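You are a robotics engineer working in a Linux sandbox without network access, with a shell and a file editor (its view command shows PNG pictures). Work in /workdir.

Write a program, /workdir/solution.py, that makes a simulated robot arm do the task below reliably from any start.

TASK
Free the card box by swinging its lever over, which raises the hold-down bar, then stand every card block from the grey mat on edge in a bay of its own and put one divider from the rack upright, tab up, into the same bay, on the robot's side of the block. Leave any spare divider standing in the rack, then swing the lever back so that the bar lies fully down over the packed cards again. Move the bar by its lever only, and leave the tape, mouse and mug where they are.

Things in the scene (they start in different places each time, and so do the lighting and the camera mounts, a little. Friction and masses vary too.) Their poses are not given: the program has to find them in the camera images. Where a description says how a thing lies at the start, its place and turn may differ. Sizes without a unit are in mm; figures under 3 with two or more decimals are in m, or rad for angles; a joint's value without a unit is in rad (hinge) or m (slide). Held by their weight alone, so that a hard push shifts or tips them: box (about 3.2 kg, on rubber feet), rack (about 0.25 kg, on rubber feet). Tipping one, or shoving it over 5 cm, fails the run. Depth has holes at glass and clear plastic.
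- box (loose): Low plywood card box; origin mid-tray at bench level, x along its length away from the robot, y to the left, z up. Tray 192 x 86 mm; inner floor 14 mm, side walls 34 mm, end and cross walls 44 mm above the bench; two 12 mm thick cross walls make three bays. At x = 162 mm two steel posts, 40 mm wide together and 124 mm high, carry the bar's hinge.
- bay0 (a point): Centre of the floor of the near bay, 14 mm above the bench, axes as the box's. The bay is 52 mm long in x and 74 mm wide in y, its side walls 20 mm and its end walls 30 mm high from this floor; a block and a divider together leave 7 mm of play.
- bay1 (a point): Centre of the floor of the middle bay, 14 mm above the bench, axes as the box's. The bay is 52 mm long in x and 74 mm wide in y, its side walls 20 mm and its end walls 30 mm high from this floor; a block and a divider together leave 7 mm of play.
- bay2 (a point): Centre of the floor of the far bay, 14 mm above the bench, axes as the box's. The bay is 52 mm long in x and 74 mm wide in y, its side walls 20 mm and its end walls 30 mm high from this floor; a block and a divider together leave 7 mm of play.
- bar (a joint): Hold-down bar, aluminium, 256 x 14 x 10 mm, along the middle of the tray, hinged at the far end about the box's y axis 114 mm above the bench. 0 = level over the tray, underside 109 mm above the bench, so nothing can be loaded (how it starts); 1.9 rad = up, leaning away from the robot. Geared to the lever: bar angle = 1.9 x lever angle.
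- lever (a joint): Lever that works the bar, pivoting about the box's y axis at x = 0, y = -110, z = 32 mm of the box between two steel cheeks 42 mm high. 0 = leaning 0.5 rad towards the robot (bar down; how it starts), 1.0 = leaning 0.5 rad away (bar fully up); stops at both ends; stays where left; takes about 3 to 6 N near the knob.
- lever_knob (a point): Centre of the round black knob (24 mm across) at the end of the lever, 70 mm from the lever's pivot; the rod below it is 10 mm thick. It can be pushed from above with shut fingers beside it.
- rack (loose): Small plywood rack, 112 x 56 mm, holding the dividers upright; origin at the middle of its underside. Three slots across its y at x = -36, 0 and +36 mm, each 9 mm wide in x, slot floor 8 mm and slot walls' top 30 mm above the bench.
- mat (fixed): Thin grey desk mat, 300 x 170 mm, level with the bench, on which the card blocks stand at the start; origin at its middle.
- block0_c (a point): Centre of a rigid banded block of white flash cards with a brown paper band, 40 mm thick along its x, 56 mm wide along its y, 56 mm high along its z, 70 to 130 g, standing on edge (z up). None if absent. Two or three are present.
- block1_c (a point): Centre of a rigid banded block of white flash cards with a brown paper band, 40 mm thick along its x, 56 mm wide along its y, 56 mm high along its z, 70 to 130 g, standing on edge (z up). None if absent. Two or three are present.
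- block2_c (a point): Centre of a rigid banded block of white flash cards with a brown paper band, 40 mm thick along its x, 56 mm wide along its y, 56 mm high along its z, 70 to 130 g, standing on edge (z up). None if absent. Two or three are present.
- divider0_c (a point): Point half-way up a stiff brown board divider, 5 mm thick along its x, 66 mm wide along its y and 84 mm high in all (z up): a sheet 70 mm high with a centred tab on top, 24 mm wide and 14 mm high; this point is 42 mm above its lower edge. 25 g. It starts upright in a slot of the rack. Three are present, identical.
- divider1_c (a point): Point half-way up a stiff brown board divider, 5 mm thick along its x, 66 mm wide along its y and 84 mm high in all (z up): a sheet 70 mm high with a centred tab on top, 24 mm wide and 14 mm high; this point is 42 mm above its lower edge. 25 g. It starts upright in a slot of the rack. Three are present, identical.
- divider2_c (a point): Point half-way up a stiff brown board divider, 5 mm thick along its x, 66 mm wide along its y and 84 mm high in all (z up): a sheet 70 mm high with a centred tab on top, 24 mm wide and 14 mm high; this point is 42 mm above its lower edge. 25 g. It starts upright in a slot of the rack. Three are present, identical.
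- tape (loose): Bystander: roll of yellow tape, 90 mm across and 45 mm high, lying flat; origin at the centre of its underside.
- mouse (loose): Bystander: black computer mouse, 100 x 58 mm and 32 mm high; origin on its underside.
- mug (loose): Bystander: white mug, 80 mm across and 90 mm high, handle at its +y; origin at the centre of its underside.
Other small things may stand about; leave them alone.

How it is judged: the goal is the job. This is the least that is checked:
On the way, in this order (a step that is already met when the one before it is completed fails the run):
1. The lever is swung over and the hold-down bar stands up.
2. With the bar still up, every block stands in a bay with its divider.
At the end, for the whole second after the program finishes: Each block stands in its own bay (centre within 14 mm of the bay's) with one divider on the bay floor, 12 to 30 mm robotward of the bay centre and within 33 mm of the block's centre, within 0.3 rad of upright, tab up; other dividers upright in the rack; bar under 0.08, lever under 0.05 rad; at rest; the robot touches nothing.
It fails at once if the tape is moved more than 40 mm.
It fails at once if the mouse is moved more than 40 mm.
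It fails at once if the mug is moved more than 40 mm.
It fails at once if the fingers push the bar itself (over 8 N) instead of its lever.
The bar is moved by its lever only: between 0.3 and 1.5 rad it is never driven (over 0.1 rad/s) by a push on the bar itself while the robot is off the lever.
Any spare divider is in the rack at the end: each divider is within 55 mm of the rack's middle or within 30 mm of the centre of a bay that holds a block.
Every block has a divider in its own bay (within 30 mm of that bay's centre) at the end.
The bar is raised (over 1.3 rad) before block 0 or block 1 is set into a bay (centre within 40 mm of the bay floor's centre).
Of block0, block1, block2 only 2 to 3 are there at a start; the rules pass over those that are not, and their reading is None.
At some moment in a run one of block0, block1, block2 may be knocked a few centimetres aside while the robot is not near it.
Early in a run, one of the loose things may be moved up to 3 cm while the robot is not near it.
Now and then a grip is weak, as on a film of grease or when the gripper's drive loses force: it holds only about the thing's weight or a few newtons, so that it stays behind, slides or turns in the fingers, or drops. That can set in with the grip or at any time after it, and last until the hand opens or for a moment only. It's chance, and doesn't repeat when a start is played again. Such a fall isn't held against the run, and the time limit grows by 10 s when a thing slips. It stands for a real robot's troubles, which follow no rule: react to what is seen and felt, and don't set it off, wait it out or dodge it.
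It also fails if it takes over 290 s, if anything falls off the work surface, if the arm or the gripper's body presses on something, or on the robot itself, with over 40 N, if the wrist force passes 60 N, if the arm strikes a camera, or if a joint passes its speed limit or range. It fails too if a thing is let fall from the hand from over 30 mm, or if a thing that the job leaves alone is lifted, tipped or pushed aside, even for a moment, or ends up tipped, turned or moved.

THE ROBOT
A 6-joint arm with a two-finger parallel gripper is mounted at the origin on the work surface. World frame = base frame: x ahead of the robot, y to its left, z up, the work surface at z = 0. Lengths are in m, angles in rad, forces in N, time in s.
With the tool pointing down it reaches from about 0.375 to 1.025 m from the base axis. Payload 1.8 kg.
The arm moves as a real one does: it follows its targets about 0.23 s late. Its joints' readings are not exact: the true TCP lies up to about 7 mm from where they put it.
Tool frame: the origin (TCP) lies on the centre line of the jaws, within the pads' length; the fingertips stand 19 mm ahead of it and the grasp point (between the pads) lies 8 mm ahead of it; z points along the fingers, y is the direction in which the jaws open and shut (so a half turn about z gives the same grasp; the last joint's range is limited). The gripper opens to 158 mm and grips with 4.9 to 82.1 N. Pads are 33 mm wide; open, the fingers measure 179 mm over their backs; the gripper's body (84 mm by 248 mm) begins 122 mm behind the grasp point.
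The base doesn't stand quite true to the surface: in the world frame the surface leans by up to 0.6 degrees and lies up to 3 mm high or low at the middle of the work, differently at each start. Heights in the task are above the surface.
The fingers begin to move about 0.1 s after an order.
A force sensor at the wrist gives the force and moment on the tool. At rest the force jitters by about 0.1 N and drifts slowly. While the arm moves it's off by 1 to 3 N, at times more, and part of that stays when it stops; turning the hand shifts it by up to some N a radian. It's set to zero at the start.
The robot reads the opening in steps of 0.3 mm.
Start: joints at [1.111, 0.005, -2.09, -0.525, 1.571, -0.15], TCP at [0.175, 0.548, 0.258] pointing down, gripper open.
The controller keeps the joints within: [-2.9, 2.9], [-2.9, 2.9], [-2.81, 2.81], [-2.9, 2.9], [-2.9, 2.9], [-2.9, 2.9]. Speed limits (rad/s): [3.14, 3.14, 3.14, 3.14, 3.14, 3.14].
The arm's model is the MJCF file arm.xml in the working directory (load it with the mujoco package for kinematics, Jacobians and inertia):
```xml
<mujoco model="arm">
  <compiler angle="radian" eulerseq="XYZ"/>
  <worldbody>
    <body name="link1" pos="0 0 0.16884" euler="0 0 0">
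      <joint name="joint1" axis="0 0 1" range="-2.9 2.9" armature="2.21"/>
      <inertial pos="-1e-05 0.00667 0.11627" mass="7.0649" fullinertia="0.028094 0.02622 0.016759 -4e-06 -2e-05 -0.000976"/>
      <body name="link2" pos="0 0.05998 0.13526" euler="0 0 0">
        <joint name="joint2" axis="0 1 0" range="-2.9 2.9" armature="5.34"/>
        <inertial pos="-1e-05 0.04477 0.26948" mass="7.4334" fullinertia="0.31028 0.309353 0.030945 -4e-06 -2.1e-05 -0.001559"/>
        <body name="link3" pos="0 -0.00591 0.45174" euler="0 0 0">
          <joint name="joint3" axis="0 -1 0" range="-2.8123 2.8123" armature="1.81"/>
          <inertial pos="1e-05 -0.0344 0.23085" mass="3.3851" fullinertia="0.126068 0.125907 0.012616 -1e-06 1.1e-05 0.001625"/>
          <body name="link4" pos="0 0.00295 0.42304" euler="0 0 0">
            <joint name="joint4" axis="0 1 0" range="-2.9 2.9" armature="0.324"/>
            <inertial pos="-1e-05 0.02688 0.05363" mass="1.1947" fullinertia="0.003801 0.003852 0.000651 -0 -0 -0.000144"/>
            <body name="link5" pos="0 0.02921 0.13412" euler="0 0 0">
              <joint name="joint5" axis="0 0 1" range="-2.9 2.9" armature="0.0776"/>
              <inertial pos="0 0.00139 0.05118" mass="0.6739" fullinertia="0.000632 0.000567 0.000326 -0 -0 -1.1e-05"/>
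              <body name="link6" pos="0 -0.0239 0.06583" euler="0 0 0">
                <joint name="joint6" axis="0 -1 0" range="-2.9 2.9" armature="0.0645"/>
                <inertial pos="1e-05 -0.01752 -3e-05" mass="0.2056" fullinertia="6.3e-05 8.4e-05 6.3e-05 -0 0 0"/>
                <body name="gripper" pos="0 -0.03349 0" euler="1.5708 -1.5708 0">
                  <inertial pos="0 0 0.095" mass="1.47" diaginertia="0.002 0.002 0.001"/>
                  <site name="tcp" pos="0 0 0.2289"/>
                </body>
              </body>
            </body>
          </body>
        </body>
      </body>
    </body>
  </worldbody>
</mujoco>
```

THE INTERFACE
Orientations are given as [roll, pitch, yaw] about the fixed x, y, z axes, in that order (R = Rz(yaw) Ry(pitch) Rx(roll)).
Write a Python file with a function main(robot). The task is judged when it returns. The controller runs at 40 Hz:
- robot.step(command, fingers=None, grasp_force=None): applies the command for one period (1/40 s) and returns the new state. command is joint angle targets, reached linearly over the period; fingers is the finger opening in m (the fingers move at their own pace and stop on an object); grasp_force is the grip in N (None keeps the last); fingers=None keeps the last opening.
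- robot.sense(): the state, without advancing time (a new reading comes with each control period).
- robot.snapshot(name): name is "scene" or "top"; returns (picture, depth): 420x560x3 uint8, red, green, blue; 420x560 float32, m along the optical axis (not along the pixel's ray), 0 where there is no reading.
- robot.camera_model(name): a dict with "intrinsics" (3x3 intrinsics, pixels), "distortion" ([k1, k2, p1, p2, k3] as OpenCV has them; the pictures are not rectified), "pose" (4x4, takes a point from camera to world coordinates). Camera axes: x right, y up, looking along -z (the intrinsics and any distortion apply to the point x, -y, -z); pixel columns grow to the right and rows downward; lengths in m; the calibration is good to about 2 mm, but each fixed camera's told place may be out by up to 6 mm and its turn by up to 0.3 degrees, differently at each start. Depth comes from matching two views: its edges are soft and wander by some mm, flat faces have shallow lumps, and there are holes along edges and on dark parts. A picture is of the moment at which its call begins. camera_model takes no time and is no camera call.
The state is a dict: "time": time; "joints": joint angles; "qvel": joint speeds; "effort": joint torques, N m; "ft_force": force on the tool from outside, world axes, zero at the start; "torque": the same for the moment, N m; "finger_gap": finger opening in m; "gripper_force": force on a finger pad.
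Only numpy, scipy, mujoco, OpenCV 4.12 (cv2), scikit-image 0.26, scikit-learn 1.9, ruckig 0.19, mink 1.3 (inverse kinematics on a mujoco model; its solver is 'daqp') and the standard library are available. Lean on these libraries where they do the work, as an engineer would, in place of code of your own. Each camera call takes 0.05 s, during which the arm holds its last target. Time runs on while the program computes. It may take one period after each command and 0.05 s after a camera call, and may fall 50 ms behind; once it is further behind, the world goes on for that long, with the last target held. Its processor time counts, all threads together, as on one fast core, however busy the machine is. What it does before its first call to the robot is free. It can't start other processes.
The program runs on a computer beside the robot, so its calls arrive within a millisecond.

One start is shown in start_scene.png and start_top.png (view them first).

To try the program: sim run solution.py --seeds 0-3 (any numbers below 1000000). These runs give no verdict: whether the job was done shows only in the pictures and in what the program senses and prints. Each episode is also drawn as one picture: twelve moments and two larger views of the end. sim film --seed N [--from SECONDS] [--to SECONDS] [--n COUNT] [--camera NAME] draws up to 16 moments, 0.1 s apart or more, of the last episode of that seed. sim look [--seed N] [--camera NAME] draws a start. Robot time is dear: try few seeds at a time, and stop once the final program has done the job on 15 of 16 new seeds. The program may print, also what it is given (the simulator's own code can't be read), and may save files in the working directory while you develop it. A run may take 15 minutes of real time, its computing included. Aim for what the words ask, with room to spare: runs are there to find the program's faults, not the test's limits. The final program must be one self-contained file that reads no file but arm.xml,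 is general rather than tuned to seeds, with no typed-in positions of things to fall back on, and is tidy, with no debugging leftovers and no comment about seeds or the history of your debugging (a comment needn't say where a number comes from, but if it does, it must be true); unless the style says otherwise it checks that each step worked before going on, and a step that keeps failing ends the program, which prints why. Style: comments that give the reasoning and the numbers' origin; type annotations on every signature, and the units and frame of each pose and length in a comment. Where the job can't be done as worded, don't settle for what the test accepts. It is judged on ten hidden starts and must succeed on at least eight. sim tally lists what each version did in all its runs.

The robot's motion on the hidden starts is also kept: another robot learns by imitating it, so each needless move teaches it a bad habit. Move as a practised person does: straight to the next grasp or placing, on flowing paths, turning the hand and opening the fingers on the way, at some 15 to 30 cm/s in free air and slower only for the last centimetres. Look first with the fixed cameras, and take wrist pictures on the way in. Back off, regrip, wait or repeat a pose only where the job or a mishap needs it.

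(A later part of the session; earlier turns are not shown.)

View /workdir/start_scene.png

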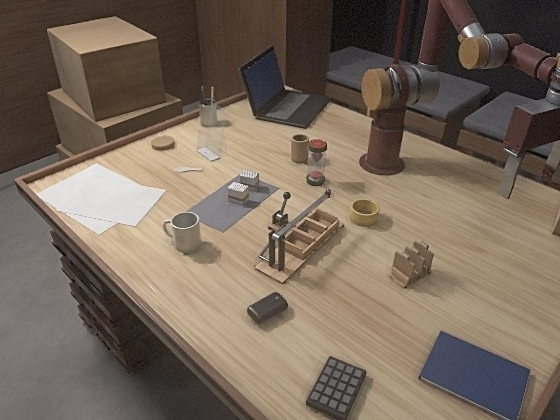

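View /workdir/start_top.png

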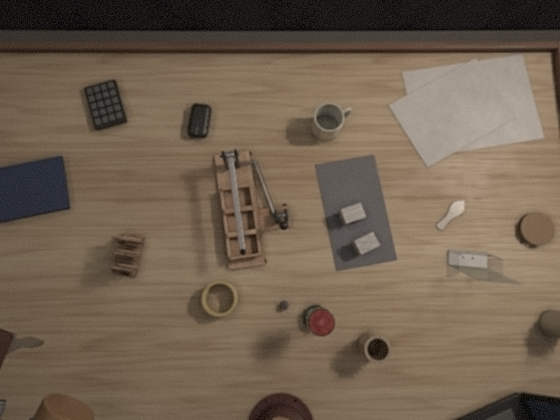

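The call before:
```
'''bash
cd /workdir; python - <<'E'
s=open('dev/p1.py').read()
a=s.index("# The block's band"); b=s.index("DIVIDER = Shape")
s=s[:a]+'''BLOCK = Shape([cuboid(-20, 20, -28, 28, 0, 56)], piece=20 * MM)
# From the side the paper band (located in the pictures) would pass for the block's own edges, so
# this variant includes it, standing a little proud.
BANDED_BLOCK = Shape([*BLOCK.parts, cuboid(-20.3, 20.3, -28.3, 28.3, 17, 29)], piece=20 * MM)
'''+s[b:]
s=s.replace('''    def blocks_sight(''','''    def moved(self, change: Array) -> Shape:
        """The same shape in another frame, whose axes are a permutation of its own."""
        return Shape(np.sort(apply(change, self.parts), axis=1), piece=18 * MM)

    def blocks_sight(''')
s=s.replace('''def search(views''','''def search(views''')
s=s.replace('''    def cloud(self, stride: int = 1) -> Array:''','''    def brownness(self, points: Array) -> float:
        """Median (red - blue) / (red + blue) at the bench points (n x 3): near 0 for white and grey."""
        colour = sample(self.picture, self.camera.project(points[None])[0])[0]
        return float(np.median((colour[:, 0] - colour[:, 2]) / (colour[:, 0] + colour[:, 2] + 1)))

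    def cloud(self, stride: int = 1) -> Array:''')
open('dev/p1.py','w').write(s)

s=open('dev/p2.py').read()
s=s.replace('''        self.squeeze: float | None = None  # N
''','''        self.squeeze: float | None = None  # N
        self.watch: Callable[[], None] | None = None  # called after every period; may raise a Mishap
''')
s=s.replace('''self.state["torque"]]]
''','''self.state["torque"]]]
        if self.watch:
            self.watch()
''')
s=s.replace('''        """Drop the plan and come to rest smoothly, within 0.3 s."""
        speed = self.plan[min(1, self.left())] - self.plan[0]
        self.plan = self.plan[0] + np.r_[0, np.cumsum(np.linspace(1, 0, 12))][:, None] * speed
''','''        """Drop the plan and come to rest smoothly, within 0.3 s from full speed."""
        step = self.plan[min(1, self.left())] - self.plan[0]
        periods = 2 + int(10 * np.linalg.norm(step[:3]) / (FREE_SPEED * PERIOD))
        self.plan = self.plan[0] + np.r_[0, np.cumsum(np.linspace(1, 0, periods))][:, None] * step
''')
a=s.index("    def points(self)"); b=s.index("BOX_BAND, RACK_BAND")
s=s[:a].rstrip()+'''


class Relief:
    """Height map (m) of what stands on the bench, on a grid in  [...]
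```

```text
seed 2: ran (58.77 s, 1.34 s of it while the program computed)
  peaks (forces smoothed over 0.04 s; joint_speed as a share of its limit): {'wrist_N': 19.93, 'joint_speed': 0.5}
  printed:
      0.00 box 0.36 blocks [0.89 0.79 0.68]
      0.00 rack [(0.72, 0.37), (0.47, 0.27), (0.47, 0.19), (0.41, 0.03)]
      2.25 hand scene [-1.51  1.19 -9.47]
      6.70 lever short -2.821 [-8.87  1.18  9.2 ]
      6.92 lever votes 1.0 [-36.   -23.84  43.75]
     10.15 grip [ 1.31 -1.01 45.78]
     11.16 in hand [-2.11  0.   -0.02] [-0.    0.05 -0.  ] 23 0.605 0.017
     12.61 lowered [-0.55 -0.24  0.82] None
     15.03 grip [-0.41 -0.06 46.08]
     15.97 in hand [-1.98 -0.   -1.44] [-0.    0.05  0.  ] 23 0.585 0.055
     17.55 lowered [-0.61 -0.27  0.76] None
     20.02 shifted 1 [0.14 1.12] 0.068 0.466 0.377
     20.02 grip [-0.69 -0.75 46.22]
     20.95 in hand [-1.87  0.   -2.05] [0.   0.05 0.  ] 21 0.567 0.027
     22.53 lowered [-0.43 -0.28  0.84] None
     25.36 lean 0 0.0 0.569 0.544
     25.38 lean 1 0.0 0.501 0.501
     25.41 lean 2 0.0 0.526 0.522
     26.63 packed 0 [[3.5  3.37 0.58 0.55 2.21 2.64 3.33 1.5  2.45]]
     26.63 packed 1 [[ 0.22 -2.8  -4.04  2.15  0.43 -1.22  1.15  0.76 -4.24]]
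     26.63 packed 2 [[ 1.86  0.03 -0.52 -0.58 -2.92 -0.17 -1.82 -1.09 -1.32]]
     26.63 block in bay [ 1.13 -1.04] 0.013
     26.63 grip [ 0.52 -0.66 79.45]
     29.41 in hand [-0.    2.23 -0.71] [ 0.03 -0.   -0.  ] 17 0.642 0.0
     31.26 lowered [-0.75 -0.17  0.68] None
     34.01 lean 0 0.0 0.585 0.554
     34.03 lean 1 0.0 0.501 0.501
     35.26 ridge 72.836
     35.26 packed 0 [[ 0.75 -0.48  0.02  0.51  2.12  0.6   1.03  1.52  1.65]]
     35.26 packed 1 [[ 1.41 -0.57 -0.69  3.19  0.27  0.57  2.07  0.43 -1.76]]
     35.26 block in bay [ 0.5  -0.27] -0.009
     35.26 grip [ 0.73 -0.7  79.45]
     36.23 While putting a divider into bay 1: the grip went weak, so the load was set back.
     37.31 in slot? 1 [[-26.45  -5.33  -8.68  -9.47  11.24  24.2 ]]
     37.31 ridge 96.701
     37.53 lean 0 0.0 0.538 0.518
     37.56 lean 1 0.0 0.495 0.474
     38.71 ridge 71.755
     38.71 packed 0 [[ 0.32  1.66  2.42 -0.39  1.92  0.36  0.43  1.28  3.31]]
     38.71 packed 1 [[ 1.8   0.57 -0.89  0.68  0.97 -2.42  0.08  0.02 -3.28]]
     38.71 block in bay [ 0.53 -0.5 ] -0.007
     38.71 grip [ 0.03 -0.17 79.32]
     41.43 in hand [ 0.   -0.28 -2.36] [-0.  0.  0.] 17 0.603 0.016
     43.23 lowered [-0.71 -0.16  0.75] None
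     45.96 lean 0 0.0 0.533 0.524
     47.13 ridge 70.808
     47.13 ridge 73.201
     47.13 packed 0 [[ 0.08  0.78  0.87  0.54  2.77  1.15  1.01  0.57 -0.88]]
     47.13 block in bay [ 0.   -1.02] -0.022
     47.13 grip [ 0.69 -0.63 79.71]
     49.83 in hand [-0.   -0.84 -1.96] [-0.01 -0.   -0.  ] 17 0.648 0.019
     51.68 lowered [-0.66 -0.15  0.81] None
     55.91 lever short -2.3 [10.2  -1.39 -4.55]
     56.13 lever votes 0.0 [-37.24  10.19  61.45]
     57.21 Done: the box is packed and shut. [ 1.38  3.8  -5.23  0.63  0.11  2.03 -7.64  3.84 -1.76  1.82 -4.12 -0.65 -1.18 -0.62]
    weak force: 26.61:2.7 35.46:2.7 35.53:0.8 47.11:2.3
seed 2 drawn, picture: /workdir/pics/film_28_2.png
1 run
seed 4: ran (52.67 s, 0.54 s of it while the program computed)
  peaks (forces smoothed over 0.04 s; joint_speed as a share of its limit): {'wrist_N': 22.1, 'joint_speed': 0.58}
  printed:
      0.00 box 0.392 blocks [0.85 0.84 0.83]
      0.00 rack [(0.62, 0.23), (0.38, 0.05), (0.38, 0.22), (0.36, 0.23)]
      1.93 hand scene [-1.62  2.29 -6.21]
      3.10 shifted 11 [18.   -8.72] -0.0 0.63 0.429
      6.25 lever short -2.105 [-9.87  2.19 10.32]
      6.47 lever votes 1.0 [-43.   -21.01  45.26]
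     10.43 grip [-0.14 -0.18 45.9 ]
     12.20 in hand [-1.31  0.    1.11] [-0.    0.03  0.  ] 23 0.543 0.009
     13.68 lowered [-0.62 -0.02  0.8 ] None
     16.93 grip [-0.75 -0.01 45.9 ]
     18.65 in hand [0.19 0.   0.48] [-0. -0.  0.] 23 0.599 -0.001
     20.12 lowered [-0.66 -0.18  0.75] None
     23.50 grip [-0.78  0.2  46.15]
     25.27 in hand [-0.35  0.    0.78] [-0.    0.01  0.  ] 22 0.592 0.001
     26.75 lowered [-0.71 -0.09  0.66] None
     28.75 lean 0 0.0 0.57 0.57
     28.77 lean 1 0.0 0.466 0.466
     28.80 lean 2 0.0 0.473 0.464
     30.02 packed 0 [[ 0.46  0.21 -0.56  0.79  0.02 -0.7   0.91  2.68  0.39]]
     30.02 packed 1 [[-0.6   0.49  3.02  1.08  1.5   1.37 -2.29  0.93  1.79]]
     30.02 packed 2 [[ 3.74  0.75  0.68  1.75  1.23  0.62  0.7  -0.77  2.88]]
     30.02 block in bay [ 0.64 -0.08] 0.004
     30.02 grip [ 0.84  0.28 79.52]
     31.60 in hand [ 0.   -5.09 -1.16] [-0.07 -0.   -0.  ] 19 0.521 0.02
     33.38 lowered [-0.78  0.12  0.67] None
     34.92 lean 0 0.0 0.489 0.482
     34.95 lean 1 0.0 0.49 0.475
     36.17 ridge 71.322
     36.17 packed 0 [[-0.59  0.82  1.38  0.15  2.16  1.16  0.65  2.12  0.63]]
     36.17 packed 1 [[-0.57  2.32  0.09 -2.37  0.89  1.88  0.17  0.82  2.68]]
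     36.17 block in bay [ 0.53 -0.08] -0.006
     36.17 grip [ 0.56 -0.02 79.5 ]
     37.70 in hand [ 0.   -0.57 -0.68] [-0.01  0.   -0.  ] 19 0.522 -0.013
     39.50 lowered [-0.74  0.09  0.75] None
     41.10 lean 0 0.0 0.586 0.586
     42.27 ridge 70.1
     42.27 ridge 70.893
     42.27 packed 0 [[-1.65 -2.3   0.76  0.06  1.93  1.4   1.08  1.66  1.82]]
     42.27 block in bay [0.03 0.16] -0.005
     42.27 grip [ 0.25 -0.12 79.59]
     43.85 in hand [ 0.   -3.24  0.1 ] [-0.04  0.    0.  ] 19 0.68 0.007
     45.65 lowered [-0.71  0.12  0.8 ] None
     49.80 lever short -1.437 [10.02 -1.93 -3.58]
     50.02 lever votes 0.0 [-34.31   5.82  64.43]
     51.15 Done: the box is packed and shut. [ 0.87  3.35 -4.72  0.63 -0.37  1.69  2.36 -9.04 -2.87 -0.7   1.75 -1.15 -0.92 -0.55]
seed 4 drawn, picture: /workdir/pics/film_29_4.png
1 run
```

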